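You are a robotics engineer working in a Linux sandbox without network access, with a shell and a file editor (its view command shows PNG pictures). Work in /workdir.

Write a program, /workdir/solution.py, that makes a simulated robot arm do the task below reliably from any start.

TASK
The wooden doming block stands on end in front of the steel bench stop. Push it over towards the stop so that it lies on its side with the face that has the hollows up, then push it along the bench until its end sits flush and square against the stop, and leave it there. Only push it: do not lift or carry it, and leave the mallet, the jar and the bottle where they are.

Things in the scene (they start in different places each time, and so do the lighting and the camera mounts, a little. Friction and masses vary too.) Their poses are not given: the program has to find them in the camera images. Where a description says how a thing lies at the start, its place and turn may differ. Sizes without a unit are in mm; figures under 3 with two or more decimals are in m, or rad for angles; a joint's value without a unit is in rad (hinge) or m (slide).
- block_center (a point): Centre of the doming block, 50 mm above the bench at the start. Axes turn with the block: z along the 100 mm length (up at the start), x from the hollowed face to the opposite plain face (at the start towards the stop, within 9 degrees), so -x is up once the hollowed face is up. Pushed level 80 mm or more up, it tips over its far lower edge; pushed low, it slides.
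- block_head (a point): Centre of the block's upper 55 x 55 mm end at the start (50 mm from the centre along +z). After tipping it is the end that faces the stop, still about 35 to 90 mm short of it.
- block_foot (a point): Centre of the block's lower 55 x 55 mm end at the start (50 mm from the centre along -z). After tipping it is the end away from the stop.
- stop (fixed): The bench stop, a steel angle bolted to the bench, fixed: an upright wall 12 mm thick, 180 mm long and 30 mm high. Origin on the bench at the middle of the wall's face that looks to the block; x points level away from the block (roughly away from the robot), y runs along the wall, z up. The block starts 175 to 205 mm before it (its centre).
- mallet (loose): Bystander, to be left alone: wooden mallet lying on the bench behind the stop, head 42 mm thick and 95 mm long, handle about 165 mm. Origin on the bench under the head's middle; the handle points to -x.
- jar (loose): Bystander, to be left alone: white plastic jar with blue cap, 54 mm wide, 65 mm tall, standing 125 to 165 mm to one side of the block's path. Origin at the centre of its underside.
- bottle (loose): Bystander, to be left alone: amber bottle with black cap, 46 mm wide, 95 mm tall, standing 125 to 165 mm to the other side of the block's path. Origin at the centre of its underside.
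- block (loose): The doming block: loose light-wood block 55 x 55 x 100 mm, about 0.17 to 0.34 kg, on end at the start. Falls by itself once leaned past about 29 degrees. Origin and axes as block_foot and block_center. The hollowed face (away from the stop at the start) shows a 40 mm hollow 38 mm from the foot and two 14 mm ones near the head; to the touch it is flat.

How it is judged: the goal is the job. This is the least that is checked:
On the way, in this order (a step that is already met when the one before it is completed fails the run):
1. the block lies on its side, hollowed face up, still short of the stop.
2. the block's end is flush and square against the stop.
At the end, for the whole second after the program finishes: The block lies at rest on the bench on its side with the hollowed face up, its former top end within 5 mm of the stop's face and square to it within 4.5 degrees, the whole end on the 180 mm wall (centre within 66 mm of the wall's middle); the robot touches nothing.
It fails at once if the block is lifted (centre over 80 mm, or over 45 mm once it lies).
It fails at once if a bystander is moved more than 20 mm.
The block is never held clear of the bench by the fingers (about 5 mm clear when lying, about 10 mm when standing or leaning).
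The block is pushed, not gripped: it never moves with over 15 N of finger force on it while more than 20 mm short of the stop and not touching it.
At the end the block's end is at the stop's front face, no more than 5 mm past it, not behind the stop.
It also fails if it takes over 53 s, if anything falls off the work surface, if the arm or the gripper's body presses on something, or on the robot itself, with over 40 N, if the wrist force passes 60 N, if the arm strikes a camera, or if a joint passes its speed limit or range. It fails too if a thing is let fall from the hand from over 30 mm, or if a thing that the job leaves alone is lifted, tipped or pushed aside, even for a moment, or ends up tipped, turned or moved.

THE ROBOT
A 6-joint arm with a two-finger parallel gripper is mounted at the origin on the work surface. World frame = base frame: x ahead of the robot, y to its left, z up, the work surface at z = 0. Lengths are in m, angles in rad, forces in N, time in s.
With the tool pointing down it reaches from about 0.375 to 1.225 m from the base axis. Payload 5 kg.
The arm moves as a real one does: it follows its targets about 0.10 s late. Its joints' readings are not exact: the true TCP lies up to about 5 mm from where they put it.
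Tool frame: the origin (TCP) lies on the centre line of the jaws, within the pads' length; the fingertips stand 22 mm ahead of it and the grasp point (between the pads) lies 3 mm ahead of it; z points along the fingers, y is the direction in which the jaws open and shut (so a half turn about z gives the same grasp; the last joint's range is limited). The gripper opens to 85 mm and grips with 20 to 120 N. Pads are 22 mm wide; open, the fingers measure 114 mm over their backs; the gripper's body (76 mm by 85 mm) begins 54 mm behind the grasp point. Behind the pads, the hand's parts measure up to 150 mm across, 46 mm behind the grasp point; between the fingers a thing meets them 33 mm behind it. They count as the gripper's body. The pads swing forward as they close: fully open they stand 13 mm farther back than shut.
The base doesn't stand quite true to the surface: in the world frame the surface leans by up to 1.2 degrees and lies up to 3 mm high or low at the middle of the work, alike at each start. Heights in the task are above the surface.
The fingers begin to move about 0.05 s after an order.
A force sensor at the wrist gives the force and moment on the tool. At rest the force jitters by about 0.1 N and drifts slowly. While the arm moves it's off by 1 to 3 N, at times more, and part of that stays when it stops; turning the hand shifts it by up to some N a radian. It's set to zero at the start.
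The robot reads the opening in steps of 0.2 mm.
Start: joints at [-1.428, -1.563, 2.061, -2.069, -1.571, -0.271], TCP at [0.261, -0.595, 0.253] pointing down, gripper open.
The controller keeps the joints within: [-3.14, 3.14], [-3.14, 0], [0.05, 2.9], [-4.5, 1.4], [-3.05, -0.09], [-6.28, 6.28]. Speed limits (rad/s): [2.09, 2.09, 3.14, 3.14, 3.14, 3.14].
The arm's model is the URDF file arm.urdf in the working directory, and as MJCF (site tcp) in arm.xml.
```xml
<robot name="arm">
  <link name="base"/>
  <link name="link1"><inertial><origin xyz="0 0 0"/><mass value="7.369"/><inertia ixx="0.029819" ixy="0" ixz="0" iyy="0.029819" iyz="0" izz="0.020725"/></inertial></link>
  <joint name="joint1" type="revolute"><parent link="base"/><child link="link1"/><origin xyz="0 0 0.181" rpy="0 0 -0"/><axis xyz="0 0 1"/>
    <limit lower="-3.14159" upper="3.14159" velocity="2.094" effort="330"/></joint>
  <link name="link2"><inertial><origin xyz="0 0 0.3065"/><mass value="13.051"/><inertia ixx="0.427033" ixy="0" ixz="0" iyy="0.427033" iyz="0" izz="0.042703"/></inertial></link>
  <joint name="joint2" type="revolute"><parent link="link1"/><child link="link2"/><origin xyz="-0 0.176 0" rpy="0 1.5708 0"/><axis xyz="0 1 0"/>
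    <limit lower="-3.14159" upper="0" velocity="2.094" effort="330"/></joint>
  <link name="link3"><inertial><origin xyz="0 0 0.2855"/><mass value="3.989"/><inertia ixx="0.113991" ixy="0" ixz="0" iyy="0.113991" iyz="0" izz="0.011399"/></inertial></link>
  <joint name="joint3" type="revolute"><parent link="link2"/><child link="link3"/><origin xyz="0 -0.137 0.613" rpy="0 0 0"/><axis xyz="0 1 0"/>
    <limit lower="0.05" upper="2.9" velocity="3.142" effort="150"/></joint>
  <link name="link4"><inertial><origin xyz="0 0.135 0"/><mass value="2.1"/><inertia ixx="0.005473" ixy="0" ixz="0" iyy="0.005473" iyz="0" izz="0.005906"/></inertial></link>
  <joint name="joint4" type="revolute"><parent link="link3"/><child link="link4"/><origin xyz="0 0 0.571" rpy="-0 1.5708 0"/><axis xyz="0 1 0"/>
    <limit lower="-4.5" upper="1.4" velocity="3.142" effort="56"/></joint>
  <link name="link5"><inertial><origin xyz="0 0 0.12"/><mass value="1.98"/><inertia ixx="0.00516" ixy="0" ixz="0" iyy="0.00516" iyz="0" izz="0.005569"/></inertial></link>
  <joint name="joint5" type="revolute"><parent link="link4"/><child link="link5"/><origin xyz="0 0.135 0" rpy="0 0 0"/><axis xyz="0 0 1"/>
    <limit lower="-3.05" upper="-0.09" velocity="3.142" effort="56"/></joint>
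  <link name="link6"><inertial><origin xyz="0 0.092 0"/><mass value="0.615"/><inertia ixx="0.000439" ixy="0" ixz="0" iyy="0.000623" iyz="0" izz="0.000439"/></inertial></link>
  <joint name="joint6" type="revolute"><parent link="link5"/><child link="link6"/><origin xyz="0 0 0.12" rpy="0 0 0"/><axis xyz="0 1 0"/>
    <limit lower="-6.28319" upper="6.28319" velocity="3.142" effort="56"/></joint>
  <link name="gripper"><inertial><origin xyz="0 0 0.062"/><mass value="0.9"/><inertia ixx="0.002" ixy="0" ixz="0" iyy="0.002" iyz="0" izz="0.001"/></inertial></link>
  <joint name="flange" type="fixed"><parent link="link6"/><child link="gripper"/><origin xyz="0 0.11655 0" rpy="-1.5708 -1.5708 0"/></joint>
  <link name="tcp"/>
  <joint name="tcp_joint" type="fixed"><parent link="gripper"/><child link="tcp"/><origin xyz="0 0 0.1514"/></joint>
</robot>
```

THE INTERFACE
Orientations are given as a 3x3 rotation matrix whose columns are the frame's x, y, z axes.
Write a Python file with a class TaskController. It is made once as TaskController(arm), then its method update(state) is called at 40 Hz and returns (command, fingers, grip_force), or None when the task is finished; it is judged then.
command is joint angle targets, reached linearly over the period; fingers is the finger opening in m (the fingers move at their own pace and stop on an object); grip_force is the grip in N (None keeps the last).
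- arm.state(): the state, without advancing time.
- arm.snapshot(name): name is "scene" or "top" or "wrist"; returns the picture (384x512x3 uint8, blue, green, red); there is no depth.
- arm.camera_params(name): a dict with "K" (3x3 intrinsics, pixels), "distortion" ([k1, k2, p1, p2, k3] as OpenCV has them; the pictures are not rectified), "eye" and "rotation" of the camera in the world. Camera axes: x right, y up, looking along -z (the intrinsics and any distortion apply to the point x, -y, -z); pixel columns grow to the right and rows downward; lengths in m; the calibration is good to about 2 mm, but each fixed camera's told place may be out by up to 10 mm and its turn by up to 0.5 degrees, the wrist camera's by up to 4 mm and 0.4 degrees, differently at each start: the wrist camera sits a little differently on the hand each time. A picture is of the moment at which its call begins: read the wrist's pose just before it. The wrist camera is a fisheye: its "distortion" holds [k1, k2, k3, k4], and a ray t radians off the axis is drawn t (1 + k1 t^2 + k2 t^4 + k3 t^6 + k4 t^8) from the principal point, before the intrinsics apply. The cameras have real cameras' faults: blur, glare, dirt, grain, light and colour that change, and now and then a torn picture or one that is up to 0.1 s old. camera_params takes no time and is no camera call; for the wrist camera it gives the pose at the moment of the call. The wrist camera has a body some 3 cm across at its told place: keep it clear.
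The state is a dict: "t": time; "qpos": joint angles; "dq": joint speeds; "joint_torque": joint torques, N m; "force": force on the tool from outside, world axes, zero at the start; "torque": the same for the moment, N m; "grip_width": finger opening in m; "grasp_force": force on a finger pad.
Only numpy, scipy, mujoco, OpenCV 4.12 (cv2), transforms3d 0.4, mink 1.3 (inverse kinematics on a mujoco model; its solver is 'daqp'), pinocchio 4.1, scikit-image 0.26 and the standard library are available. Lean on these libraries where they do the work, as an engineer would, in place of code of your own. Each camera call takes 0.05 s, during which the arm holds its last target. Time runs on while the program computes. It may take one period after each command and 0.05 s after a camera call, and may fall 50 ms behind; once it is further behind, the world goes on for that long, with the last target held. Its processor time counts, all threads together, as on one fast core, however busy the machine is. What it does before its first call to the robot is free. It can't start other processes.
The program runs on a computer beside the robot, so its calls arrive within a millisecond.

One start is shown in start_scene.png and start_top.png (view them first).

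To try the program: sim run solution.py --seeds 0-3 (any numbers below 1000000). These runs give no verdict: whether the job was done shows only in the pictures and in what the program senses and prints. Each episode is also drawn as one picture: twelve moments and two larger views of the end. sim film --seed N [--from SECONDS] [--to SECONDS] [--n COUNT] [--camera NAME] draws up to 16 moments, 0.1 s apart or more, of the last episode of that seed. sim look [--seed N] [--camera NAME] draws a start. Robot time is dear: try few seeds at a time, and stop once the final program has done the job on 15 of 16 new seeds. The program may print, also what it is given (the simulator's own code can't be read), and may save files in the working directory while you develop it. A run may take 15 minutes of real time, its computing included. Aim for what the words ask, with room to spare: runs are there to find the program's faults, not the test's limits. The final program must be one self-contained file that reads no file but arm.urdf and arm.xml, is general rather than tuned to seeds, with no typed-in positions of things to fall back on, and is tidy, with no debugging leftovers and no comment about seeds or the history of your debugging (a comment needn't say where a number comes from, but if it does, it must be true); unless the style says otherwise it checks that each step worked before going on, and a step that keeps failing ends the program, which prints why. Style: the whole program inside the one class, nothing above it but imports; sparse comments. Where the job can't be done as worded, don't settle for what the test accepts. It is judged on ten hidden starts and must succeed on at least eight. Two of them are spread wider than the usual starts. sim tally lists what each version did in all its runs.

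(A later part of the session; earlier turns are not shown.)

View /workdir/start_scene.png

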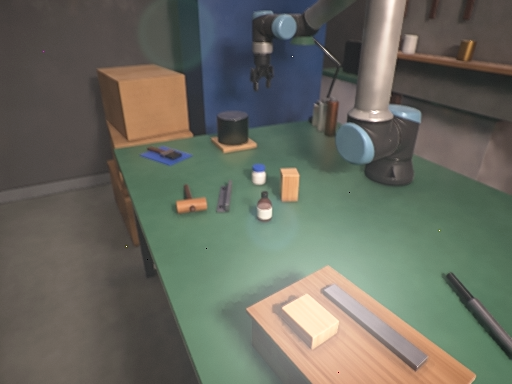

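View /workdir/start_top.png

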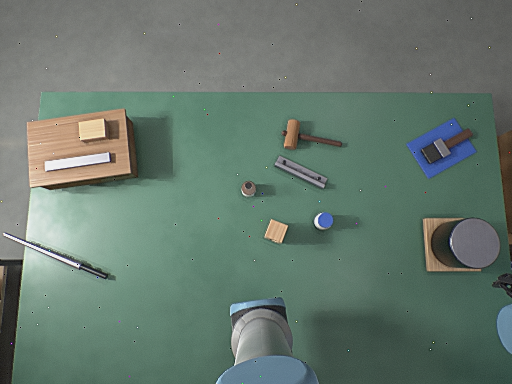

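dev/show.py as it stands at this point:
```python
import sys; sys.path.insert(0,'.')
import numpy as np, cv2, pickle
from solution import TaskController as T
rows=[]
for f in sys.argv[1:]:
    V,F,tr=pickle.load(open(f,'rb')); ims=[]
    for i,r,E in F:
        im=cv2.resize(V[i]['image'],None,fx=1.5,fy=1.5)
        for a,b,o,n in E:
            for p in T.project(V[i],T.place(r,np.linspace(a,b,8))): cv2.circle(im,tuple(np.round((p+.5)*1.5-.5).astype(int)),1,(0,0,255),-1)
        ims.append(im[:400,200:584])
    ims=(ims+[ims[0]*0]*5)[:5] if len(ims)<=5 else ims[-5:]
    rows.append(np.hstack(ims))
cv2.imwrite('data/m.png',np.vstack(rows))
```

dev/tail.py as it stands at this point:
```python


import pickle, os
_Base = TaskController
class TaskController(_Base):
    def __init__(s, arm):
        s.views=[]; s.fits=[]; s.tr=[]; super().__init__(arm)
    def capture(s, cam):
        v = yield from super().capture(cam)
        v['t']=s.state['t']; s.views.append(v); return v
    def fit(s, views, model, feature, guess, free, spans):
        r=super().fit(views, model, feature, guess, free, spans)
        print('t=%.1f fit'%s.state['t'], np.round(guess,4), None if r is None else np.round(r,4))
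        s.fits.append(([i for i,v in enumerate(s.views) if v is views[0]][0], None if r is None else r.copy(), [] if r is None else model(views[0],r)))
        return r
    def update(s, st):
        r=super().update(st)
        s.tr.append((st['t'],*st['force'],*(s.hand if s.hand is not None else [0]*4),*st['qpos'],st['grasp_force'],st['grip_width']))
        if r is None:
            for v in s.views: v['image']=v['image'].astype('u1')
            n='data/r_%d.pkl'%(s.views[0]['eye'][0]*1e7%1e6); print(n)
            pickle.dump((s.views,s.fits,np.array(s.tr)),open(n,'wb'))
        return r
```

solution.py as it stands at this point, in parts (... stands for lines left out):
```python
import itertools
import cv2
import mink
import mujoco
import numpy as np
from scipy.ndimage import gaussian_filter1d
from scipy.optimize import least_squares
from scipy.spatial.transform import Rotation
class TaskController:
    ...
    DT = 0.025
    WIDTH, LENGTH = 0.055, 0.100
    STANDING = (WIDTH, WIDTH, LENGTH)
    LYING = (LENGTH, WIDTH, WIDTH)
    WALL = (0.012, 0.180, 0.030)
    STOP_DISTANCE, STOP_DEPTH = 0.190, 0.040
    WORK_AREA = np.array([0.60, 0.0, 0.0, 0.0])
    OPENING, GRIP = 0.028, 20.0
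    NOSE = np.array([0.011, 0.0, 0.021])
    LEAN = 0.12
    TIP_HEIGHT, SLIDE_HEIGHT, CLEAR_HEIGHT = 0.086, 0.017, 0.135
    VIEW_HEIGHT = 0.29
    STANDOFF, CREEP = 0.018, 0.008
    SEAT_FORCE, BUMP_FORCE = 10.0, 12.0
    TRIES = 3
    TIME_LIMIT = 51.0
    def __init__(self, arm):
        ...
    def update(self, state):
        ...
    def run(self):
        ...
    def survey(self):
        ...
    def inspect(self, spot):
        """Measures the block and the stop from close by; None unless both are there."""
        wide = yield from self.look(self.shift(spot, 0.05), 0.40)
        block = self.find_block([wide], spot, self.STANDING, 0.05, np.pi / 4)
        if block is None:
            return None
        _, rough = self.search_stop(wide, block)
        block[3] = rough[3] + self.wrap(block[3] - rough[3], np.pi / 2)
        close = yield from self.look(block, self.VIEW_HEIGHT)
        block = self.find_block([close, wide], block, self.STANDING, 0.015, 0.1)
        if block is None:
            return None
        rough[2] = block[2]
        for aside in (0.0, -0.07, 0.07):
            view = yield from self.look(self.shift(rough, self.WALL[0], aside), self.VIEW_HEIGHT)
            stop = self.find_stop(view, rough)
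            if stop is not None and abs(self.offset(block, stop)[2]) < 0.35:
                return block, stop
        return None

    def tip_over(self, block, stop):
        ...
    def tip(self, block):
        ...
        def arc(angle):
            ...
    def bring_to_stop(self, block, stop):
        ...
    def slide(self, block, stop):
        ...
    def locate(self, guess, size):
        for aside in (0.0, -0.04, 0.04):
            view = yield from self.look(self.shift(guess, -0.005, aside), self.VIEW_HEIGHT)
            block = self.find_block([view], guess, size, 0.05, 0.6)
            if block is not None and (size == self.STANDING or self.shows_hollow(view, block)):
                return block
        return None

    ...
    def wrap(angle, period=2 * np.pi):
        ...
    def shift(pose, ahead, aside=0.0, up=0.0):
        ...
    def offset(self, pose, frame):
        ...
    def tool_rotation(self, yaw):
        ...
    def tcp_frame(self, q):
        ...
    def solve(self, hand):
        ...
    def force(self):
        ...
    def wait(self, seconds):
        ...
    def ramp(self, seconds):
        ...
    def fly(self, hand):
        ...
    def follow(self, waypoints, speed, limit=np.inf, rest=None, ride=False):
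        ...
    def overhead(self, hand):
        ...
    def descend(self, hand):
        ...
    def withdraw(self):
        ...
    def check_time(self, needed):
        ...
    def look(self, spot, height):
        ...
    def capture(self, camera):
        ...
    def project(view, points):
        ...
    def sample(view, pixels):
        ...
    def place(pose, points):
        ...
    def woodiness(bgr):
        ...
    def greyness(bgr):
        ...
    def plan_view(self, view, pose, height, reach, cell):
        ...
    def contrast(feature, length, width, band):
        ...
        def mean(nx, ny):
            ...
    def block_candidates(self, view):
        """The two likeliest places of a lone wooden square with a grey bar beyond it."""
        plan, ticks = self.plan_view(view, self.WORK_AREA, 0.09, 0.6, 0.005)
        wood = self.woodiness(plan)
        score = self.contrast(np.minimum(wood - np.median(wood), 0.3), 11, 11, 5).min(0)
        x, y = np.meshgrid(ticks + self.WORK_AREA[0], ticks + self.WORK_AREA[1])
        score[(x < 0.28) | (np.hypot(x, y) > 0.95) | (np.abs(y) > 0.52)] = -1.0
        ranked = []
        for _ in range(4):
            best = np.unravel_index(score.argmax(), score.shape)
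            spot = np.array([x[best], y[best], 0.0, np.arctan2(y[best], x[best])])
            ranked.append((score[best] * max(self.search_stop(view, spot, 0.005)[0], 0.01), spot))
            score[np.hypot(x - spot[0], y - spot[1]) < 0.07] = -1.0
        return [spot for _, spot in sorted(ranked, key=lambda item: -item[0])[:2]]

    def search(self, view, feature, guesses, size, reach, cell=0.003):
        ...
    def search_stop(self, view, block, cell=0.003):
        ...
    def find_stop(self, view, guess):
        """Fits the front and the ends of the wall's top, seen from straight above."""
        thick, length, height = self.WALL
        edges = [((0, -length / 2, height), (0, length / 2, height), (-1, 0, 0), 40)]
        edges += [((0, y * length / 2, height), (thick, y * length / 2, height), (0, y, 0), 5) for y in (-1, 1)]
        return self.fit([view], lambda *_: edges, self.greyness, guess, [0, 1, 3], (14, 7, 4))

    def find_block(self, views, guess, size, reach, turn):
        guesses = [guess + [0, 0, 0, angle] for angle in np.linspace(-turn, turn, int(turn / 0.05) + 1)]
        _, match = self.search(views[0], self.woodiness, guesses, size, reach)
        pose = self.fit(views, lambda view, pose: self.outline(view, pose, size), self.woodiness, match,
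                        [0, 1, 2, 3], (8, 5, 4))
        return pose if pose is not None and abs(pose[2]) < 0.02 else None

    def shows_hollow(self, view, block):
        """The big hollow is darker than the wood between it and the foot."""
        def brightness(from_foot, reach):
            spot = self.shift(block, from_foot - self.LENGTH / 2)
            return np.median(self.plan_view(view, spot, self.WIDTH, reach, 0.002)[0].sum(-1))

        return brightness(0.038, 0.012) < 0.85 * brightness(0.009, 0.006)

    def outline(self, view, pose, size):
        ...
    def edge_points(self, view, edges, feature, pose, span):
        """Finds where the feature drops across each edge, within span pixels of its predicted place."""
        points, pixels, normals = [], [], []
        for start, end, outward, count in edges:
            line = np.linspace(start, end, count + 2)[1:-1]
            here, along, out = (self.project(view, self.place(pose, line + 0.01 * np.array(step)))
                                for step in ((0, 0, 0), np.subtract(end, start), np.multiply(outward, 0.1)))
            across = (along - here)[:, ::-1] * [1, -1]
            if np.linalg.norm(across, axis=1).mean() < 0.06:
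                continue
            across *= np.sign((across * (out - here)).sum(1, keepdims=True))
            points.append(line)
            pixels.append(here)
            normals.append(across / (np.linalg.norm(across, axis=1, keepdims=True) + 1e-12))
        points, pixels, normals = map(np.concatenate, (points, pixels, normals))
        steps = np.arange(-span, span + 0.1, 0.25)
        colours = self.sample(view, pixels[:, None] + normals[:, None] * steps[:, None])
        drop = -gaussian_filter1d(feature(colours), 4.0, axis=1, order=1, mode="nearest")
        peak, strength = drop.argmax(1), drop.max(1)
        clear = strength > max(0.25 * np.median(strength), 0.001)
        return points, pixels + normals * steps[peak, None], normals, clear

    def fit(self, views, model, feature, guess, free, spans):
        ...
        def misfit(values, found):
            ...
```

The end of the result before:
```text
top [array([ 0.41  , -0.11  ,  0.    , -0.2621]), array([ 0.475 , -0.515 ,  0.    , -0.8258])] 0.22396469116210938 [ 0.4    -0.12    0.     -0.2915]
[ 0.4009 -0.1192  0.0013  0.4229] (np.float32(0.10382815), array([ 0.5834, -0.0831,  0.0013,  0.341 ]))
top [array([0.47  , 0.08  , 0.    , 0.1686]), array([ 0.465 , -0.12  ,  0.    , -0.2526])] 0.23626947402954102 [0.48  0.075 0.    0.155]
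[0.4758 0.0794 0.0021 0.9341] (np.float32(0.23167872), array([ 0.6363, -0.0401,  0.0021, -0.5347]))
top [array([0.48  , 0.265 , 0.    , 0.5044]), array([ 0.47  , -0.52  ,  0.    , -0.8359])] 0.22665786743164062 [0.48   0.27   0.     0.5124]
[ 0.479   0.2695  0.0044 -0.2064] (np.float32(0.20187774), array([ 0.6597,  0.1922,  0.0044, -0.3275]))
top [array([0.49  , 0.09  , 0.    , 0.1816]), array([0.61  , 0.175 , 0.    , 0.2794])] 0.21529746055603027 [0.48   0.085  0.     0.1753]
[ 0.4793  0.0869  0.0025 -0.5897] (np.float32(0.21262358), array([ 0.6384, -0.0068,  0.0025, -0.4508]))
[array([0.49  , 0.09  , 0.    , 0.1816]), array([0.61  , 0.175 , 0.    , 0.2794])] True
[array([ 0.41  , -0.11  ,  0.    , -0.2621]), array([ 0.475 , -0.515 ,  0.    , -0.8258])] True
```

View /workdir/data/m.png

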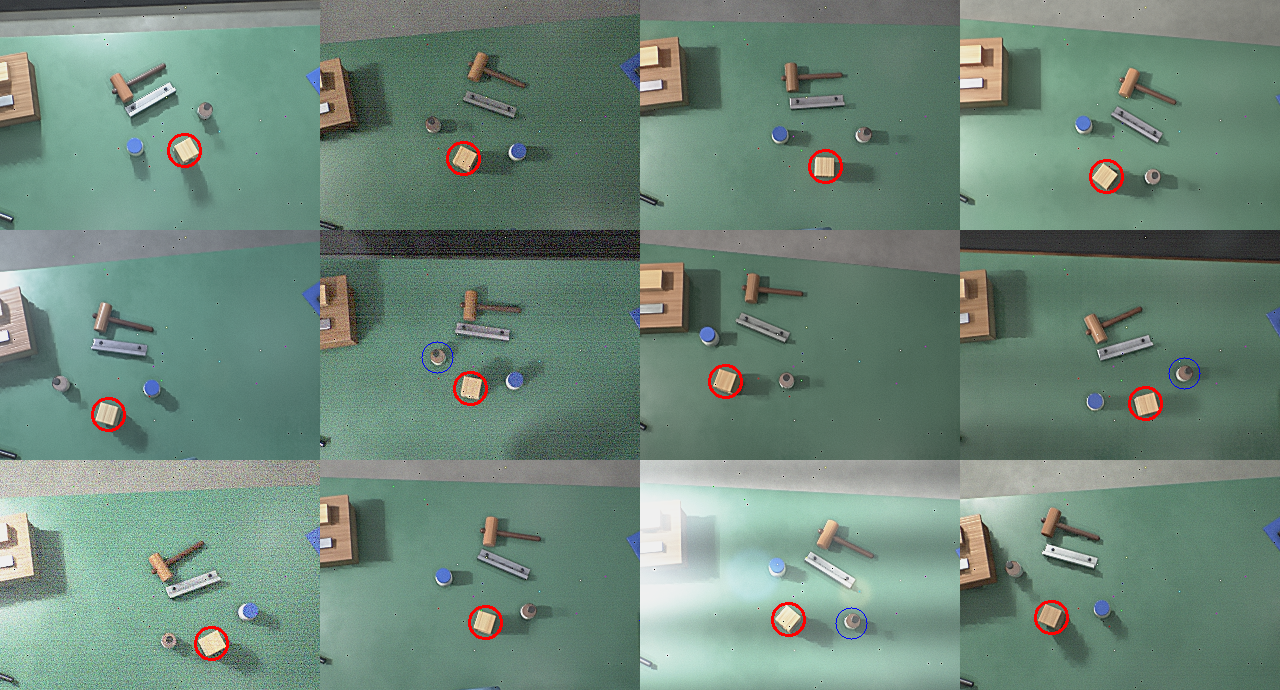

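```bash
cd /workdir; sed -i 's/score\[(x < 0.28) | /score[(x < 0.32) | /' solution.py; rm data/r_*; cat solution.py dev/tail.py > dev/logged.py; sim run dev/logged.py --seeds 9,11,12,5; python dev/show.py data/r_*.pkl
cat > dev/force.py <<'E'
import pickle,numpy as np,sys
np.set_printoptions(precision=4,suppress=True,linewidth=200)
for f in sys.argv[1:]:
    V,F,tr=pickle.load(open(f,'rb')); k=(tr[:,6]<.04)&(tr[:,6]>0)&(tr[:,14]>0); print(f,'q3max',tr[:,10].max())
    x=tr[k]; print(np.vstack([x[:-8:14],x[-8:]])[:,[0,1,2,3,6,14]])
E
python dev/force.py data/r_*.pkl
```

View /workdir/data/m.png

```text
seed 9: ran (25.82 s, 0.29 s of it while the program computed)
  peaks (forces smoothed over 0.04 s; joint_speed as a share of its limit): {'wrist_N': 11.65, 'joint_speed': 0.43}
  printed:
    t=2.6 fit [ 0.4015 -0.1204  0.      0.4186] [ 0.4028 -0.12    0.0076  0.427 ]
    t=5.1 fit [ 0.4028 -0.12    0.0076  0.427 ] [ 0.4019 -0.1189  0.0023  0.431 ]
    t=7.1 fit [ 0.5812 -0.0861  0.0023  0.2704] [ 0.5818 -0.0846  0.0023  0.3051]
    t=14.1 fit [ 0.4723 -0.0865  0.0023  0.3765] [ 0.4724 -0.0869  0.0034  0.4255]
    t=24.5 fit [ 0.5281 -0.0734  0.0034  0.2505] [ 0.5269 -0.0736  0.0038  0.2985]
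    Done: gap -1.0 mm, skew -0.4 deg, 27 mm off centre
    data/r_320321.pkl
seed 11: ran (35.08 s, 0.46 s of it while the program computed)
  peaks (forces smoothed over 0.04 s; joint_speed as a share of its limit): {'wrist_N': 11.39, 'joint_speed': 0.51}
  printed:
    t=3.2 fit [0.4787 0.0763 0.     0.8493] [0.4788 0.0788 0.0122 0.9323]
    t=5.7 fit [ 0.4722  0.08    0.0122 -0.6385] None
    t=8.1 fit [ 0.4842 -0.1372  0.      0.2187] None
    t=11.6 fit [ 0.4788  0.0784  0.     -0.6406] [ 0.4783  0.0788  0.0094 -0.6519]
    t=14.1 fit [ 0.4742  0.0778  0.0094 -0.5519] [ 0.4756  0.0809  0.0037 -0.6367]
    t=15.8 fit [ 0.6334 -0.0379  0.0037 -0.5367] [ 0.6388 -0.0375  0.0037 -0.5213]
    t=22.3 fit [ 0.5379  0.0348  0.0037 -0.5822] [ 0.5387  0.0349  0.0034 -0.6338]
    t=33.8 fit [ 6.043e-01  2.000e-04  3.400e-03 -4.668e-01] [ 0.6031  0.0008  0.0037 -0.5186]
    Done: gap -0.0 mm, skew 0.2 deg, 16 mm off centre
    data/r_238172.pkl
seed 12: ran (26.03 s, 0.26 s of it while the program computed)
  peaks (forces smoothed over 0.04 s; joint_speed as a share of its limit): {'wrist_N': 11.44, 'joint_speed': 0.54}
  printed:
    t=3.6 fit [0.5015 0.251  0.     1.1523] [0.5032 0.2505 0.0116 1.1011]
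    t=6.3 fit [ 0.5021  0.2477  0.0116 -0.3697] [ 0.502   0.2476  0.0065 -0.477 ]
    t=7.9 fit [ 0.6892  0.1959  0.0065 -0.3781] [ 0.6891  0.1941  0.0065 -0.3567]
    t=14.3 fit [ 0.5708  0.212   0.0065 -0.4225] [ 0.5709  0.2126  0.0087 -0.4773]
    t=24.7 fit [ 0.6359  0.1918  0.0087 -0.4113] [ 0.6355  0.192   0.0087 -0.3614]
    Done: gap -0.5 mm, skew -0.3 deg, -21 mm off centre
    data/r_357549.pkl
seed 5: ran (19.46 s, 0.41 s of it while the program computed)
  peaks (forces smoothed over 0.04 s; joint_speed as a share of its limit): {'wrist_N': 2.32, 'joint_speed': 0.53}
  printed:
    t=3.5 fit [0.4177 0.2088 0.     1.1491] [0.4179 0.2093 0.0069 1.1894]
    t=6.1 fit [ 0.4157  0.2037  0.0069 -0.3814] None
    t=9.0 fit [ 0.4717 -0.5513  0.     -0.1562] None
    t=13.0 fit [ 0.4186  0.2087  0.     -0.3456] [ 0.4182  0.2091  0.0068 -0.3889]
    t=15.6 fit [ 0.4159  0.2036  0.0068 -0.3889] None
    t=18.2 fit [ 0.7351 -0.5612  0.     -0.3598] None
    Giving up: no standing block with the stop behind it was found
    data/r_303144.pkl
seed 5 drawn, picture: /workdir/pics/film_11_5.png
seed 9 drawn, picture: /workdir/pics/film_11_9.png
seed 11 drawn, picture: /workdir/pics/film_11_11.png
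seed 12 drawn, picture: /workdir/pics/film_11_12.png
4 run
data/r_238172.pkl q3max 2.592176019544052
[[25.9333 -0.471   0.4332  0.7706  0.0205  0.7106]
 [26.2833 -1.4611  0.0249  0.0036  0.0207  0.5929]
 [26.6333 -1.3641  0.4421  0.7433  0.0208  0.7228]
 [26.9833 -1.3611  0.7796  0.6598  0.0209  0.8049]
 [27.3333 -1.5337  0.3507  0.0395  0.0211  0.6779]
 [27.6833 -1.5925  0.6916  0.8795  0.0212  0.8405]
 [28.0333 -1.0164  0.497   0.0991  0.0213  0.5348]
 [28.3833 -1.5896  0.8325  0.6329  0.0213  0.7163]
 [28.7333 -1.4417  0.896   0.6612  0.0213  0.7073]
 [29.0833 -1.5661  0.6283  0.7403  0.0214  0.7089]
 [29.4333 -1.5751  0.3936  0.6418  0.0214  0.7107]
 [29.7833 -1.2641  0.7522  0.5668  0.0214  0.6974]
 [30.1333 -1.6508  0.6213  0.7346  0.0214  0.703 ]
 [30.4833 -1.4345  0.7635  0.6011  0.0214  0.7126]
 [30.8333 -1.2154  0.8218  0.8504  0.0215  0.7141]
 [30.9833 -5.2506  2.7184  4.1382  0.0215  2.9745]
 [31.0083 -6.1428  3.3015  4.9955  0.0215  3.4948]
 [31.0333 -7.186   3.7749  6.1376  0.0215  4.0538]
 [31.0583 -8.3474  4.3631  7.3931  0.0215  4.6428]
 [31.0833 -9.0161  4.6558  8.3622  0.0215  5.0412]
 [31.1083 -7.3056  4.0302  6.4529  0.0215  4.2153]
 [31.1333 -3.9039  2.3191  3.4965  0.0215  2.3681]
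 [31.1583 -0.4689  0.3668  0.6204  0.0215  0.3801]]
data/r_303144.pkl q3max 2.5353900929226096
[]
data/r_320321.pkl q3max 2.702295466958121
[[ 17.6667  -4.2201  -1.8904   0.4321   0.0204   1.8925]
 [ 18.0167  -2.857   -0.6825   0.9309   0.0207   1.4661]
 [ 18.3667  -3.6545  -0.7179   1.1065   0.0209   1.5478]
 [ 18.7167  -3.6755  -0.7082   1.413    0.0211   1.663 ]
 [ 19.0667  -2.8963  -1.3263   0.5731   0.0213   1.383 ]
 [ 19.4167  -3.1553  -0.9022   1.3056   0.0214   1.6854]
 [ 19.7667  -3.3178  -1.121    1.3649   0.0214   1.6366]
 [ 20.1167  -3.3646  -0.9301   1.0627   0.0214   1.6106]
 [ 20.4667  -3.4981  -0.9503   1.3343   0.0215   1.6195]
 [ 20.8167  -3.3659  -1.0026   1.3308   0.0215   1.5884]
 [ 21.1667  -3.3883  -0.8227   0.8222   0.0215   1.5655]
 [ 21.5167  -3.4895  -0.8351   1.075    0.0215   1.6078]
 [ 21.6917  -5.9225  -1.4811   2.1843   0.0216   2.8314]
 [ 21.7167  -7.3216  -1.9199   3.44     0.0216   3.5623]
 [ 21.7417  -8.8419  -2.4321   4.5469   0.0216   4.3243]
 [ 21.7667 -10.3301  -2.7403   5.8752   0.0216   5.1091]
 [ 21.7917 -11.1565  -2.8177   6.6615   0.0216   5.5119]
 [ 21.8167  -9.4425  -2.2088   5.9422   0.0216   4.6987]
 [ 21.8417  -5.0838  -1.0197   2.7211   0.0216   2.6135]
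 [ 21.8667  -0.3892   0.3744  -0.1352   0.0216   0.198 ]]
data/r_357549.pkl q3max 2.444724824427175
[[ 17.7833  -3.4868   2.0613   0.8927   0.0257   1.5448]
 [ 18.1333  -2.7141   0.3582  -0.2789   0.0261   1.1017]
 [ 18.4833  -3.5695   1.1879   0.9581   0.0262   1.5143]
 [ 18.8333  -2.9736   1.3468   1.2921   0.0264   1.4443]
 [ 19.1833  -3.7658   1.2206   1.0784   0.0265   1.5354]
 [ 19.5333  -3.5887   1.0596   0.9003   0.0266   1.4297]
 [ 19.8833  -3.2256   0.9947   1.0118   0.0267   1.4507]
 [ 20.2333  -3.084    1.3176   1.4034   0.0267   1.5303]
 [ 20.5833  -3.1623   1.543    1.1835   0.0268   1.5032]
 [ 20.9333  -3.4662   1.633    1.0827   0.0268   1.5318]
 [ 21.2833  -3.3706   0.9972   1.0852   0.0268   1.5473]
 [ 21.6333  -3.5937   0.9312   1.2968   0.0268   1.542 ]
 [ 21.9583  -6.1242   2.3469   3.351    0.0268   3.0464]
 [ 21.9833  -7.428    2.6438   4.4494   0.0268   3.6422]
 [ 22.0083  -8.5383   2.8693   5.4343   0.0268   4.2609]
 [ 22.0333  -9.8149   3.2544   6.4958   0.0268   4.8374]
 [ 22.0583 -10.3627   3.4934   7.2198   0.0268   5.1908]
 [ 22.0833  -8.9776   2.9527   6.4901   0.0268   4.5114]
 [ 22.1083  -5.4512   2.1624   3.2267   0.0268   2.7588]
 [ 22.1333  -0.7636   0.5328   0.3955   0.0268   0.5099]]
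```

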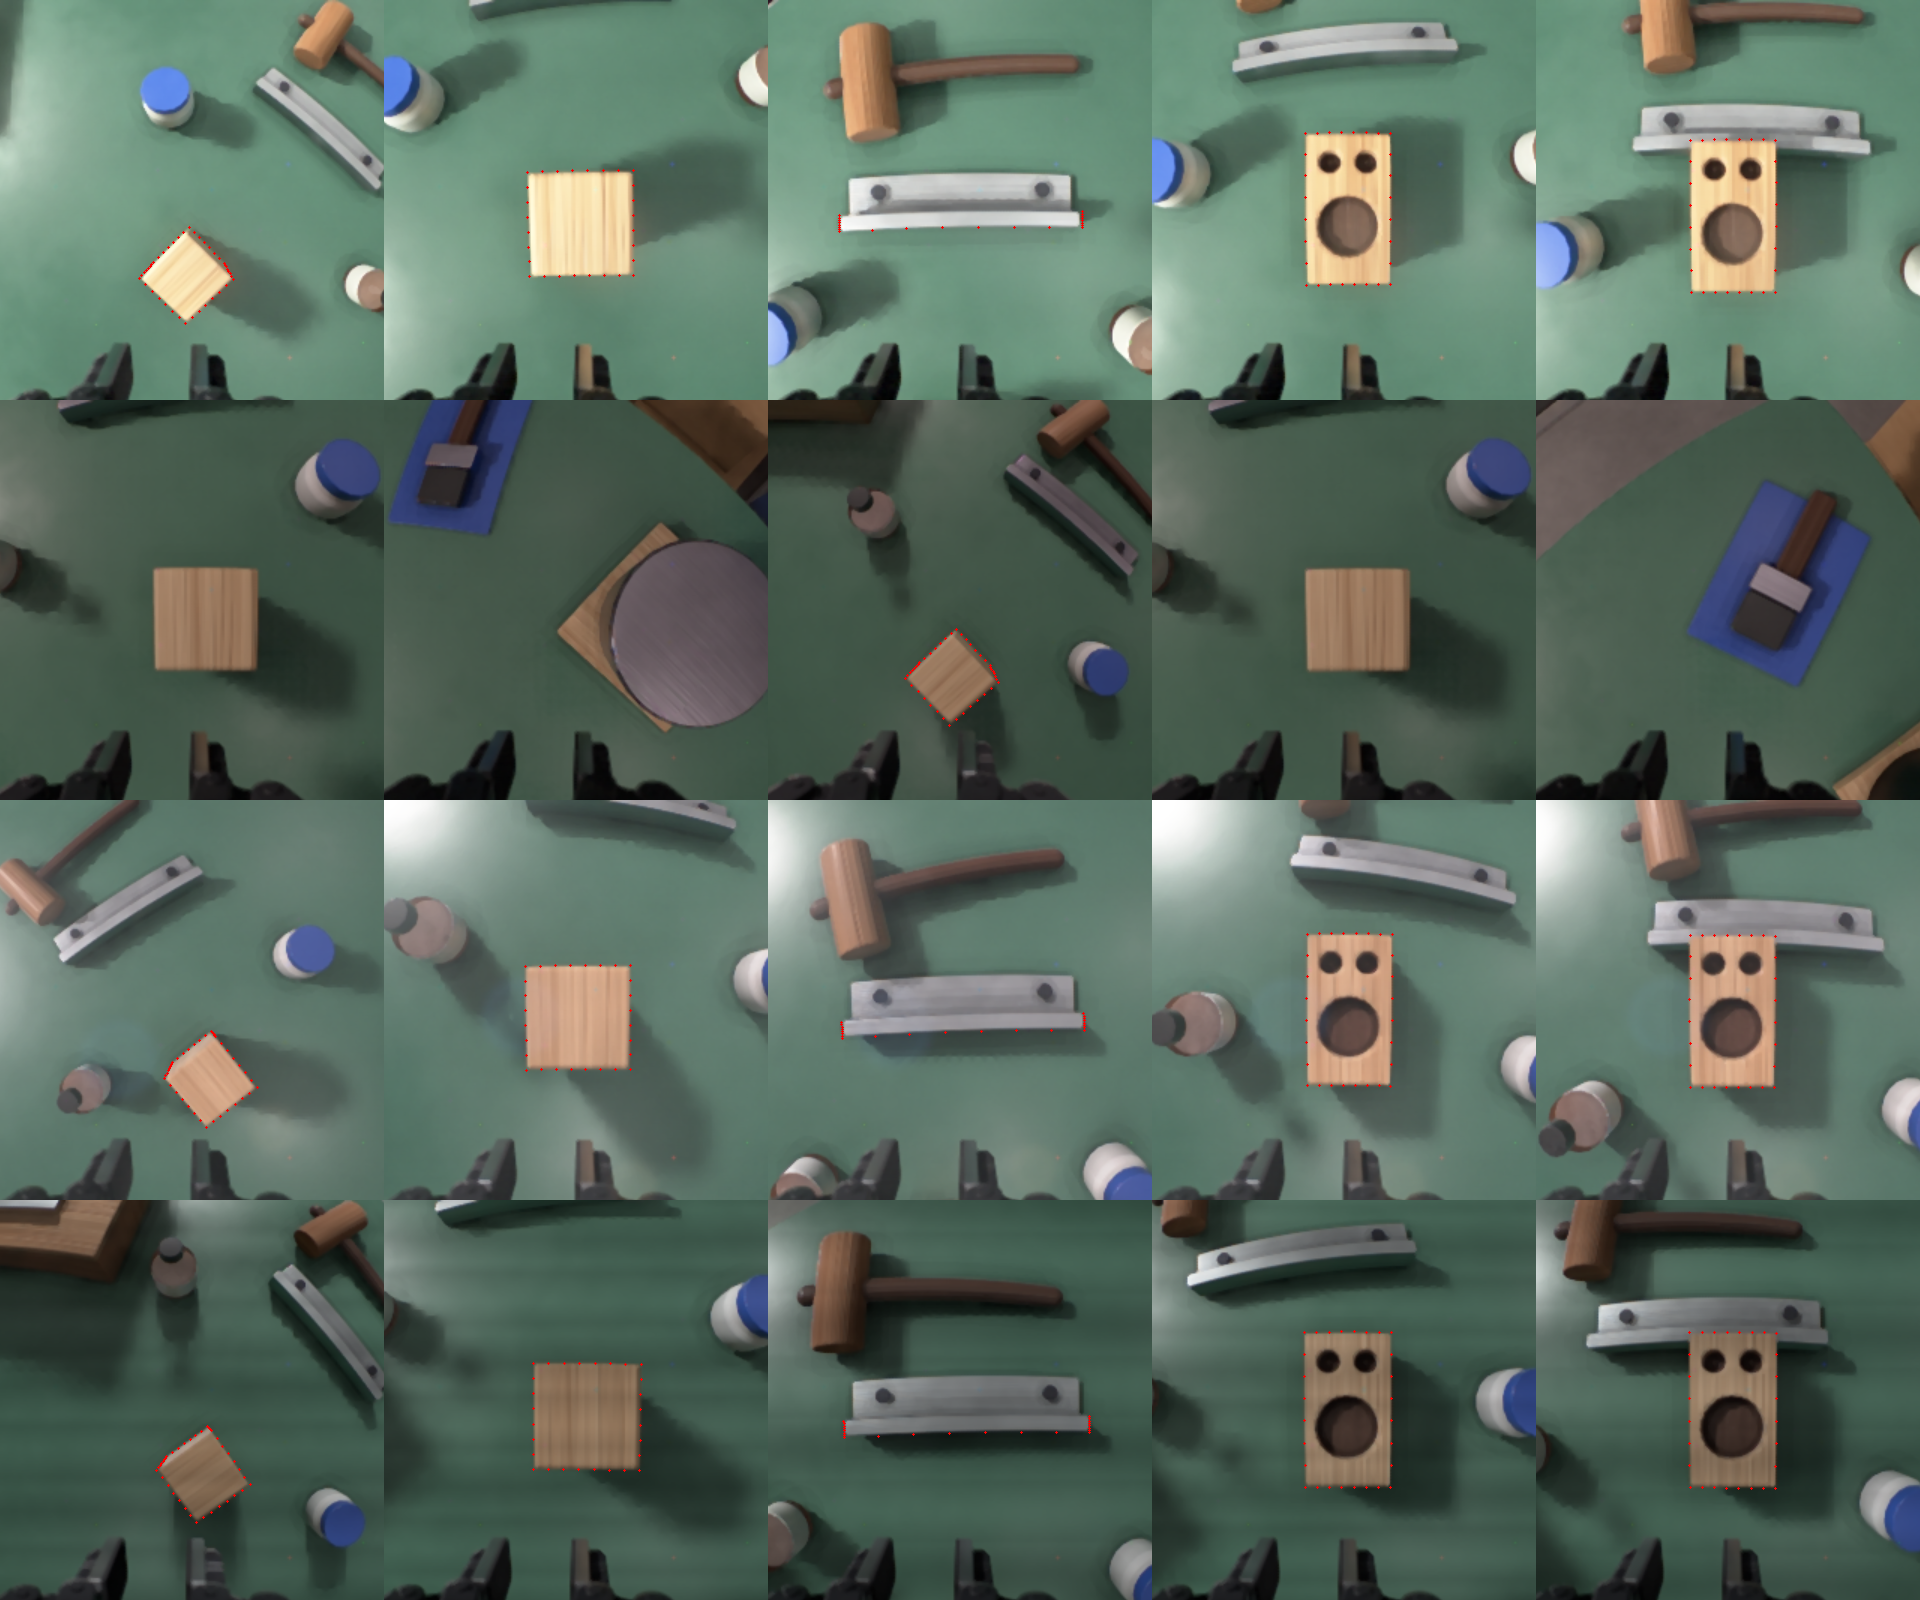

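```bash
cd /workdir; python - <<'E'
s=open('solution.py').read()
def between(a,b,new):
    global s
    i=s.index(a); j=s.index(b,i) if b else len(s); s=s[:i]+new+s[j:]
def rep(a,b):
    global s
    assert s.count(a)==1,a; s=s.replace(a,b)
rep("find_block([wide], spot","find_block(wide, spot")
rep("find_block([close, wide], block, self.STANDING, 0.015, 0.1)","find_block(close, block, self.STANDING, 0.02, 0.15)")
rep("find_block([view], guess","find_block(view, guess")
rep("self.fit([view], lambda *_: edges","self.fit(view, lambda pose: edges")
rep('"""The two likeliest places','"""The likeliest places')
rep('''        return [spot for _, spot in sorted(ranked, key=lambda item: -item[0])[:2]]
''','''        ranked.sort(key=lambda item: -item[0])
        return [spot for merit, spot in ranked[:2] if merit > 0.4 * ranked[0][0]]
''')
between("    def find_block(","    def shows_hollow(",'''    def find_block(self, view, guess, size, reach, turn):
        guesses = [guess + [0, 0, 0, angle] for angle in np.linspace(-turn, turn, round(turn / 0.05) + 1)]
        _, match = self.search(view, self.woodiness, guesses, size, reach)
        block = self.fit(view, lambda pose: self.outline(view, pose, size), self.woodiness, match,
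                         [0, 1, 2, 3], (8, 5, 4))
        return block if block is not None and abs(block[2]) < 0.025 else None

''')
between("    def fit(",None,'''    def fit(self, view, edges_at, feature, guess, free, spans):
        """Fits the free pose entries to the picture's edges; None if too few of them agree."""
        pose = guess.copy()

        def misfit(values, points, pixels, normals, clear):
            trial = pose.copy()
            trial[free] = values
            return ((self.project(view, self.place(trial, points)) - pixels) * normals).sum(1) * clear

        for span in spans:
            *found, clear = self.edge_points(view, edges_at(pose), feature, pose, span)
            result = least_squares(misfit, pose[free], args=(*found, clear), f_scale=0.7, x_scale="jac",
                                   loss="soft_l1" if span == spans[0] else "cauchy", max_nfev=25)
            pose[free] = result.x
        agreement = np.mean(clear & (np.abs(result.fun) < 1.5))
        return pose if agreement > 0.7 else None
''')
open('solution.py','w').write(s)
t=open('dev/tail.py').read()
t=t.replace("fit(s, views,","fit(s, view,").replace("fit(views,","fit(view,").replace("v is views[0]","v is view").replace("model(views[0],r)","model(r)")
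open('dev/tail.py','w').write(t)
E
cat > dev/off2.py <<'E'
import numpy as np, cv2, pickle, glob
np.set_printoptions(precision=4,suppress=True)
src=open('solution.py').read().replace("        return pose if agreement","        self.ag=round(float(agreement),2)\n        return pose if agreement")
ns={}; exec(src,ns); T=ns['TaskController']; c=T.__new__(T)
rng=np.random.default_rng(0)
def worse(v):
    im=cv2.GaussianBlur(v['image'],(0,0),1.5)*.55+60
    return dict(v,image=cv2.medianBlur(np.clip(im+rng.normal(0,7,im.shape),0,255).astype('u1'),3).astype('f4'))
for f in sorted(glob.glob('data/r_*')):
    V,F,tr=pickle.load(open(f,'rb')); print(f)
    for v in V: v['image']=v['image'].astype('f4')
    for i,r,E in F:
        v=V[i]; R=v['rotation']; g=np.array([*v['eye'][:2],0.003,np.arctan2(R[1,1],R[0,1])])
        out=[]
        for vv in (v,worse(v)):
            if len(E)==3: p=c.find_stop(vv,c.shift(g,-.012)); out.append(f'stop {c.ag} {p}'); continue
            a=c.find_block(vv,g,c.STANDING,.06,.78); x=c.ag; b=c.find_block(vv,g,c.LYING,.05,.6)
            out.append(f'S {x} L {c.ag} {a} {b} {b is not None and c.shows_hollow(vv,b)}')
        print('  h%.2f'%v['eye'][2],' | '.join(out))
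E
python dev/off2.py
```

```text
data/r_238172.pkl
  h0.40 S 1.0 L 0.51 [0.4788 0.0788 0.0122 0.9323] None False | S 0.87 L 0.57 [0.478  0.0783 0.0103 0.9293] None False
  h0.29 S 1.0 L 0.34 [ 0.4755  0.081   0.003  -0.6319] None False | S 0.88 L 0.41 [ 0.4755  0.0809  0.0021 -0.6337] None False
  h0.40 S 0.59 L 0.34 None None False | S 0.5 L 0.5 None None False
  h0.40 S 0.87 L 0.63 [ 0.4782  0.0788  0.0093 -0.6522] None False | S 0.86 L 0.5 [ 0.4786  0.0784  0.0108 -0.6663] None False
  h0.29 S 1.0 L 0.36 [ 0.4755  0.081   0.0037 -0.636 ] None False | S 0.88 L 0.5 [ 0.4751  0.0809  0.0034 -0.6344] None False
  h0.29 stop 1.0 [ 0.639  -0.0371  0.003  -0.5212] | stop 0.78 [ 0.6387 -0.0355  0.003  -0.5253]
  h0.29 S 0.39 L 1.0 None [ 0.5387  0.0349  0.0032 -0.6333] True | S 0.43 L 0.96 None [ 0.5387  0.035   0.0033 -0.6311] True
  h0.29 S 0.29 L 1.0 None [ 0.6031  0.0008  0.0037 -0.5196] True | S 0.34 L 0.8 None [ 0.6031  0.0009  0.0047 -0.5389] True
data/r_303144.pkl
  h0.40 S 1.0 L 0.63 [0.4179 0.2093 0.0069 1.1908] None False | S 0.89 L 0.39 [0.4169 0.2092 0.0009 1.1841] None False
  h0.29 S 1.0 L 0.54 [ 0.4151  0.2053  0.0031 -0.3793] None False | S 0.88 L 0.34 [ 0.4152  0.2052 -0.0004 -0.3871] None False
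  h0.40 S 0.54 L 0.54 None None False | S 0.7 L 0.64 None None False
  h0.40 S 1.0 L 0.63 [ 0.4182  0.2091  0.0068 -0.3895] None False | S 0.76 L 0.69 [ 0.4183  0.2092  0.0089 -0.3919] None False
  h0.29 S 1.0 L 0.54 [ 0.415   0.2052  0.0031 -0.3784] None False | S 0.75 L 0.43 [ 0.415   0.2054  0.0032 -0.3751] None False
  h0.40 S 0.37 L 0.43 None None False | S 0.54 L 0.54 None None False
data/r_320321.pkl
  h0.40 S 1.0 L 0.55 [ 0.4028 -0.12    0.0077  0.4285] None False | S 0.86 L 0.57 [ 0.4028 -0.1199  0.0069  0.4159] None False
  h0.29 S 1.0 L 0.54 [ 0.4019 -0.1186  0.0021  0.427 ] None False | S 0.95 L 0.46 [ 0.402  -0.1185  0.0022  0.4295] None False
  h0.29 stop 0.94 [ 0.5819 -0.0846  0.003   0.3048] | stop 0.4 None
  h0.29 S 0.23 L 1.0 None [ 0.4724 -0.0869  0.0034  0.4264] True | S 0.46 L 0.89 None [ 0.4721 -0.0869  0.0034  0.4233] True
  h0.29 S 0.3 L 0.98 None [ 0.5269 -0.0736  0.0038  0.2977] True | S 0.41 L 0.91 None [ 0.527  -0.0733  0.0031  0.3102] True
data/r_357549.pkl
  h0.40 S 1.0 L 0.55 [0.5032 0.2505 0.0114 1.0997] None False | S 0.71 L 0.59 [0.5046 0.2508 0.0114 1.1034] None False
  h0.29 S 1.0 L 0.18 [ 0.502   0.2474  0.0068 -0.4752] None False | S 0.89 L 0.41 [ 0.5023  0.2476  0.0072 -0.4873] None False
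  h0.29 stop 1.0 [ 0.6887  0.1937  0.003  -0.3554] | stop 0.54 None
  h0.29 S 0.32 L 1.0 None [ 0.5709  0.2126  0.0087 -0.4771] True | S 0.48 L 0.86 None [ 0.5712  0.2121  0.0081 -0.4789] True
  h0.29 S 0.29 L 1.0 None [ 0.6354  0.1919  0.0086 -0.3604] True | S 0.52 L 0.79 None [ 0.6362  0.1916  0.0092 -0.3413] True
```

```bash
cd /workdir; python - <<'E'
s=open('solution.py').read()
def rep(a,b):
    global s
    assert s.count(a)==1,a; s=s.replace(a,b)
rep('''        colours = self.sample(view, pixels[:, None] + normals[:, None] * steps[:, None])
''','''        profiles = pixels[:, None] + normals[:, None] * steps[:, None]
        tangents = normals[:, None, ::-1] * [1, -1]
        colours = np.mean([self.sample(view, profiles + k * tangents) for k in range(-3, 4)], axis=0)
''')
rep("self.woodiness, guesses, size, reach)\n","self.woodiness, guesses, size, reach)\n")
rep("< 0.025 else","< 0.03 else")
open('solution.py','w').write(s)
E
python dev/off2.py | cut -c1-150
cat solution.py dev/tail.py > dev/logged.py
cp dev/logged.py dev/faults.py; cat >> dev/faults.py <<'E'

_L = TaskController
class TaskController(_L):
    ntip=0; nsl=0
    def follow(s, wp, speed, limit=np.inf, rest=None, ride=False):
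        wp=list(wp)
        if len(wp)==18:
            s.ntip+=1
            if s.ntip==1: wp=wp[:4]+wp[:3][::-1]+[s.hand]
        if speed==0.004:
            s.nsl+=1
            if s.nsl==1:
                yield from super().follow([s.hand+[0,0,0,0.07]],0.02); return True
        return (yield from super().follow(wp,speed,limit,rest,ride))
E
rm data/r_*; sim run dev/logged.py --seeds 5; sim run dev/faults.py --seeds 3
```

```text
data/r_238172.pkl
  h0.40 S 1.0 L 0.63 [0.4788 0.0789 0.0124 0.9313] None False | S 0.96 L 0.56 [0.4778 0.0781 0.009  0.9294] None False
  h0.29 S 1.0 L 0.3 [ 0.4754  0.081   0.0029 -0.6309] None False | S 1.0 L 0.46 [ 0.4755  0.0809  0.0028 -0.6365] None False
  h0.40 S 0.73 L 0.43 None None False | S 0.57 L 0.46 None None False
  h0.40 S 0.88 L 0.63 [ 0.4782  0.0789  0.0092 -0.6484] None False | S 0.95 L 0.56 [ 0.4782  0.0784  0.0108 -0.6723] None False
  h0.29 S 1.0 L 0.27 [ 0.4755  0.081   0.0035 -0.6345] None False | S 1.0 L 0.43 [ 0.4752  0.0809  0.0039 -0.6397] None False
  h0.29 stop 1.0 [ 0.6389 -0.0371  0.003  -0.5214] | stop 0.8 [ 0.6391 -0.0355  0.003  -0.5246]
  h0.29 S 0.34 L 1.0 None [ 0.5386  0.0349  0.0034 -0.6341] True | S 0.45 L 0.98 None [ 0.5387  0.035   0.0031 -0.6293] True
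  h0.29 S 0.27 L 1.0 None [ 0.6032  0.0009  0.0037 -0.5183] True | S 0.41 L 0.96 None [ 0.6031  0.0006  0.0034 -0.5301] True
data/r_303144.pkl
  h0.40 S 1.0 L 0.63 [0.4178 0.2092 0.0067 1.1907] None False | S 0.98 L 0.67 [0.4171 0.2091 0.0022 1.1758] None False
  h0.29 S 1.0 L 0.54 [ 0.4151  0.2053  0.003  -0.38  ] None False | S 0.93 L 0.54 [ 0.4151  0.2051  0.0014 -0.3892] None False
  h0.40 S 0.55 L 0.54 None None False | S 0.75 L 0.61 None None False
  h0.40 S 1.0 L 0.63 [ 0.4182  0.2091  0.0066 -0.3881] None False | S 0.87 L 0.62 [ 0.4183  0.2092  0.007  -0.3931] None False
  h0.29 S 1.0 L 0.54 [ 0.415   0.2053  0.0031 -0.3808] None False | S 1.0 L 0.41 [ 0.4149  0.2051  0.0018 -0.3744] None False
  h0.40 S 0.36 L 0.53 None None False | S 0.63 L 0.56 None None False
data/r_320321.pkl
  h0.40 S 1.0 L 0.55 [ 0.4027 -0.12    0.0074  0.4257] None False | S 0.86 L 0.64 [ 0.4031 -0.1196  0.0077  0.4045] None False
  h0.29 S 1.0 L 0.54 [ 0.4019 -0.1186  0.002   0.4272] None False | S 1.0 L 0.45 [ 0.402  -0.1185  0.0018  0.4294] None False
  h0.29 stop 0.98 [ 0.5818 -0.0845  0.003   0.3052] | stop 0.6 None
  h0.29 S 0.21 L 1.0 None [ 0.4724 -0.0869  0.0033  0.4262] True | S 0.41 L 0.98 None [ 0.4722 -0.0868  0.0031  0.4281] True
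  h0.29 S 0.21 L 1.0 None [ 0.5269 -0.0736  0.0037  0.2977] True | S 0.48 L 0.91 None [ 0.5272 -0.0733  0.0037  0.3064] True
data/r_357549.pkl
  h0.40 S 1.0 L 0.55 [0.5032 0.2505 0.0117 1.1006] None False | S 0.83 L 0.57 [0.504  0.2508 0.0127 1.1011] None False
  h0.29 S 1.0 L 0.18 [ 0.502   0.2474  0.0068 -0.4745] None False | S 0.96 L 0.46 [ 0.502   0.2474  0.0059 -0.4739] None False
  h0.29 stop 1.0 [ 0.6889  0.1942  0.003  -0.3566] | stop 0.46 None
  h0.29 S 0.29 L 1.0 None [ 0.5709  0.2126  0.0087 -0.4769] True | S 0.41 L 0.95 None [ 0.571   0.2125  0.0077 -0.4765] True
  h0.29 S 0.25 L 1.0 None [ 0.6354  0.192   0.0084 -0.361 ] True | S 0.38 L 0.91 None [ 0.6357  0.1918  0.0095 -0.3514] True
seed 5: ran (26.1 s, 0.23 s of it while the program computed)
  peaks (forces smoothed over 0.04 s; joint_speed as a share of its limit): {'wrist_N': 12.35, 'joint_speed': 0.53}
  printed:
    t=3.5 fit [0.4177 0.2088 0.     1.1557] [0.4179 0.2093 0.0069 1.1892]
    t=6.1 fit [ 0.4154  0.2038  0.0069 -0.4315] [ 0.4151  0.2053  0.0031 -0.3792]
    t=7.7 fit [ 0.6157  0.168   0.0031 -0.2357] [ 0.6135  0.1648  0.0031 -0.2424]
    t=14.3 fit [ 0.4871  0.1766  0.0031 -0.3792] [ 0.4874  0.1773  0.0024 -0.3801]
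    t=24.8 fit [ 0.5639  0.1618  0.0024 -0.2424] [ 0.5625  0.1614  0.0043 -0.2465]
    Done: gap -1.3 mm, skew -0.2 deg, -16 mm off centre
    data/r_303144.pkl
seed 5 drawn, picture: /workdir/pics/film_12_5.png
1 run
seed 3: ran (43.39 s, 0.27 s of it while the program computed)
  peaks (forces smoothed over 0.04 s; joint_speed as a share of its limit): {'wrist_N': 12.12, 'joint_speed': 0.47}
  printed:
    t=2.8 fit [ 0.4398 -0.019   0.      0.0414] [ 0.4375 -0.0196  0.0059 -0.0138]
    t=4.4 fit [ 0.4375 -0.0196  0.0059 -0.0638] [ 0.4368 -0.0197  0.0036 -0.0142]
    t=6.2 fit [0.6383 0.0026 0.0036 0.0953] [0.6375 0.0018 0.0036 0.0871]
    t=12.3 fit [ 0.4494 -0.0098  0.0036  0.5858] None
    t=13.6 fit [ 0.4509 -0.0275  0.0036 -0.6142] None
    t=15.1 fit [ 0.4474 -0.0324  0.0036 -0.6142] None
    t=16.5 fit [ 0.4368 -0.0197  0.0036 -0.0142] [ 0.4371 -0.0198  0.0033 -0.0129]
    t=22.8 fit [ 0.5146 -0.0208  0.0033 -0.0129] [ 0.5151 -0.0211  0.0037 -0.0169]
    t=31.6 fit [ 0.5802 -0.0124  0.0037  0.0571] [ 0.5812 -0.0121  0.0072  0.0952]
    Not seated yet: gap 7.3 mm, skew 0.5 deg, -9 mm off centre
    t=42.1 fit [ 0.5904 -0.0117  0.0072  0.0871] [ 0.5888 -0.0115  0.0045  0.0897]
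    Done: gap -0.3 mm, skew 0.1 deg, -9 mm off centre
    data/r_444985.pkl
seed 3 drawn, picture: /workdir/pics/film_13_3.png
1 run
```

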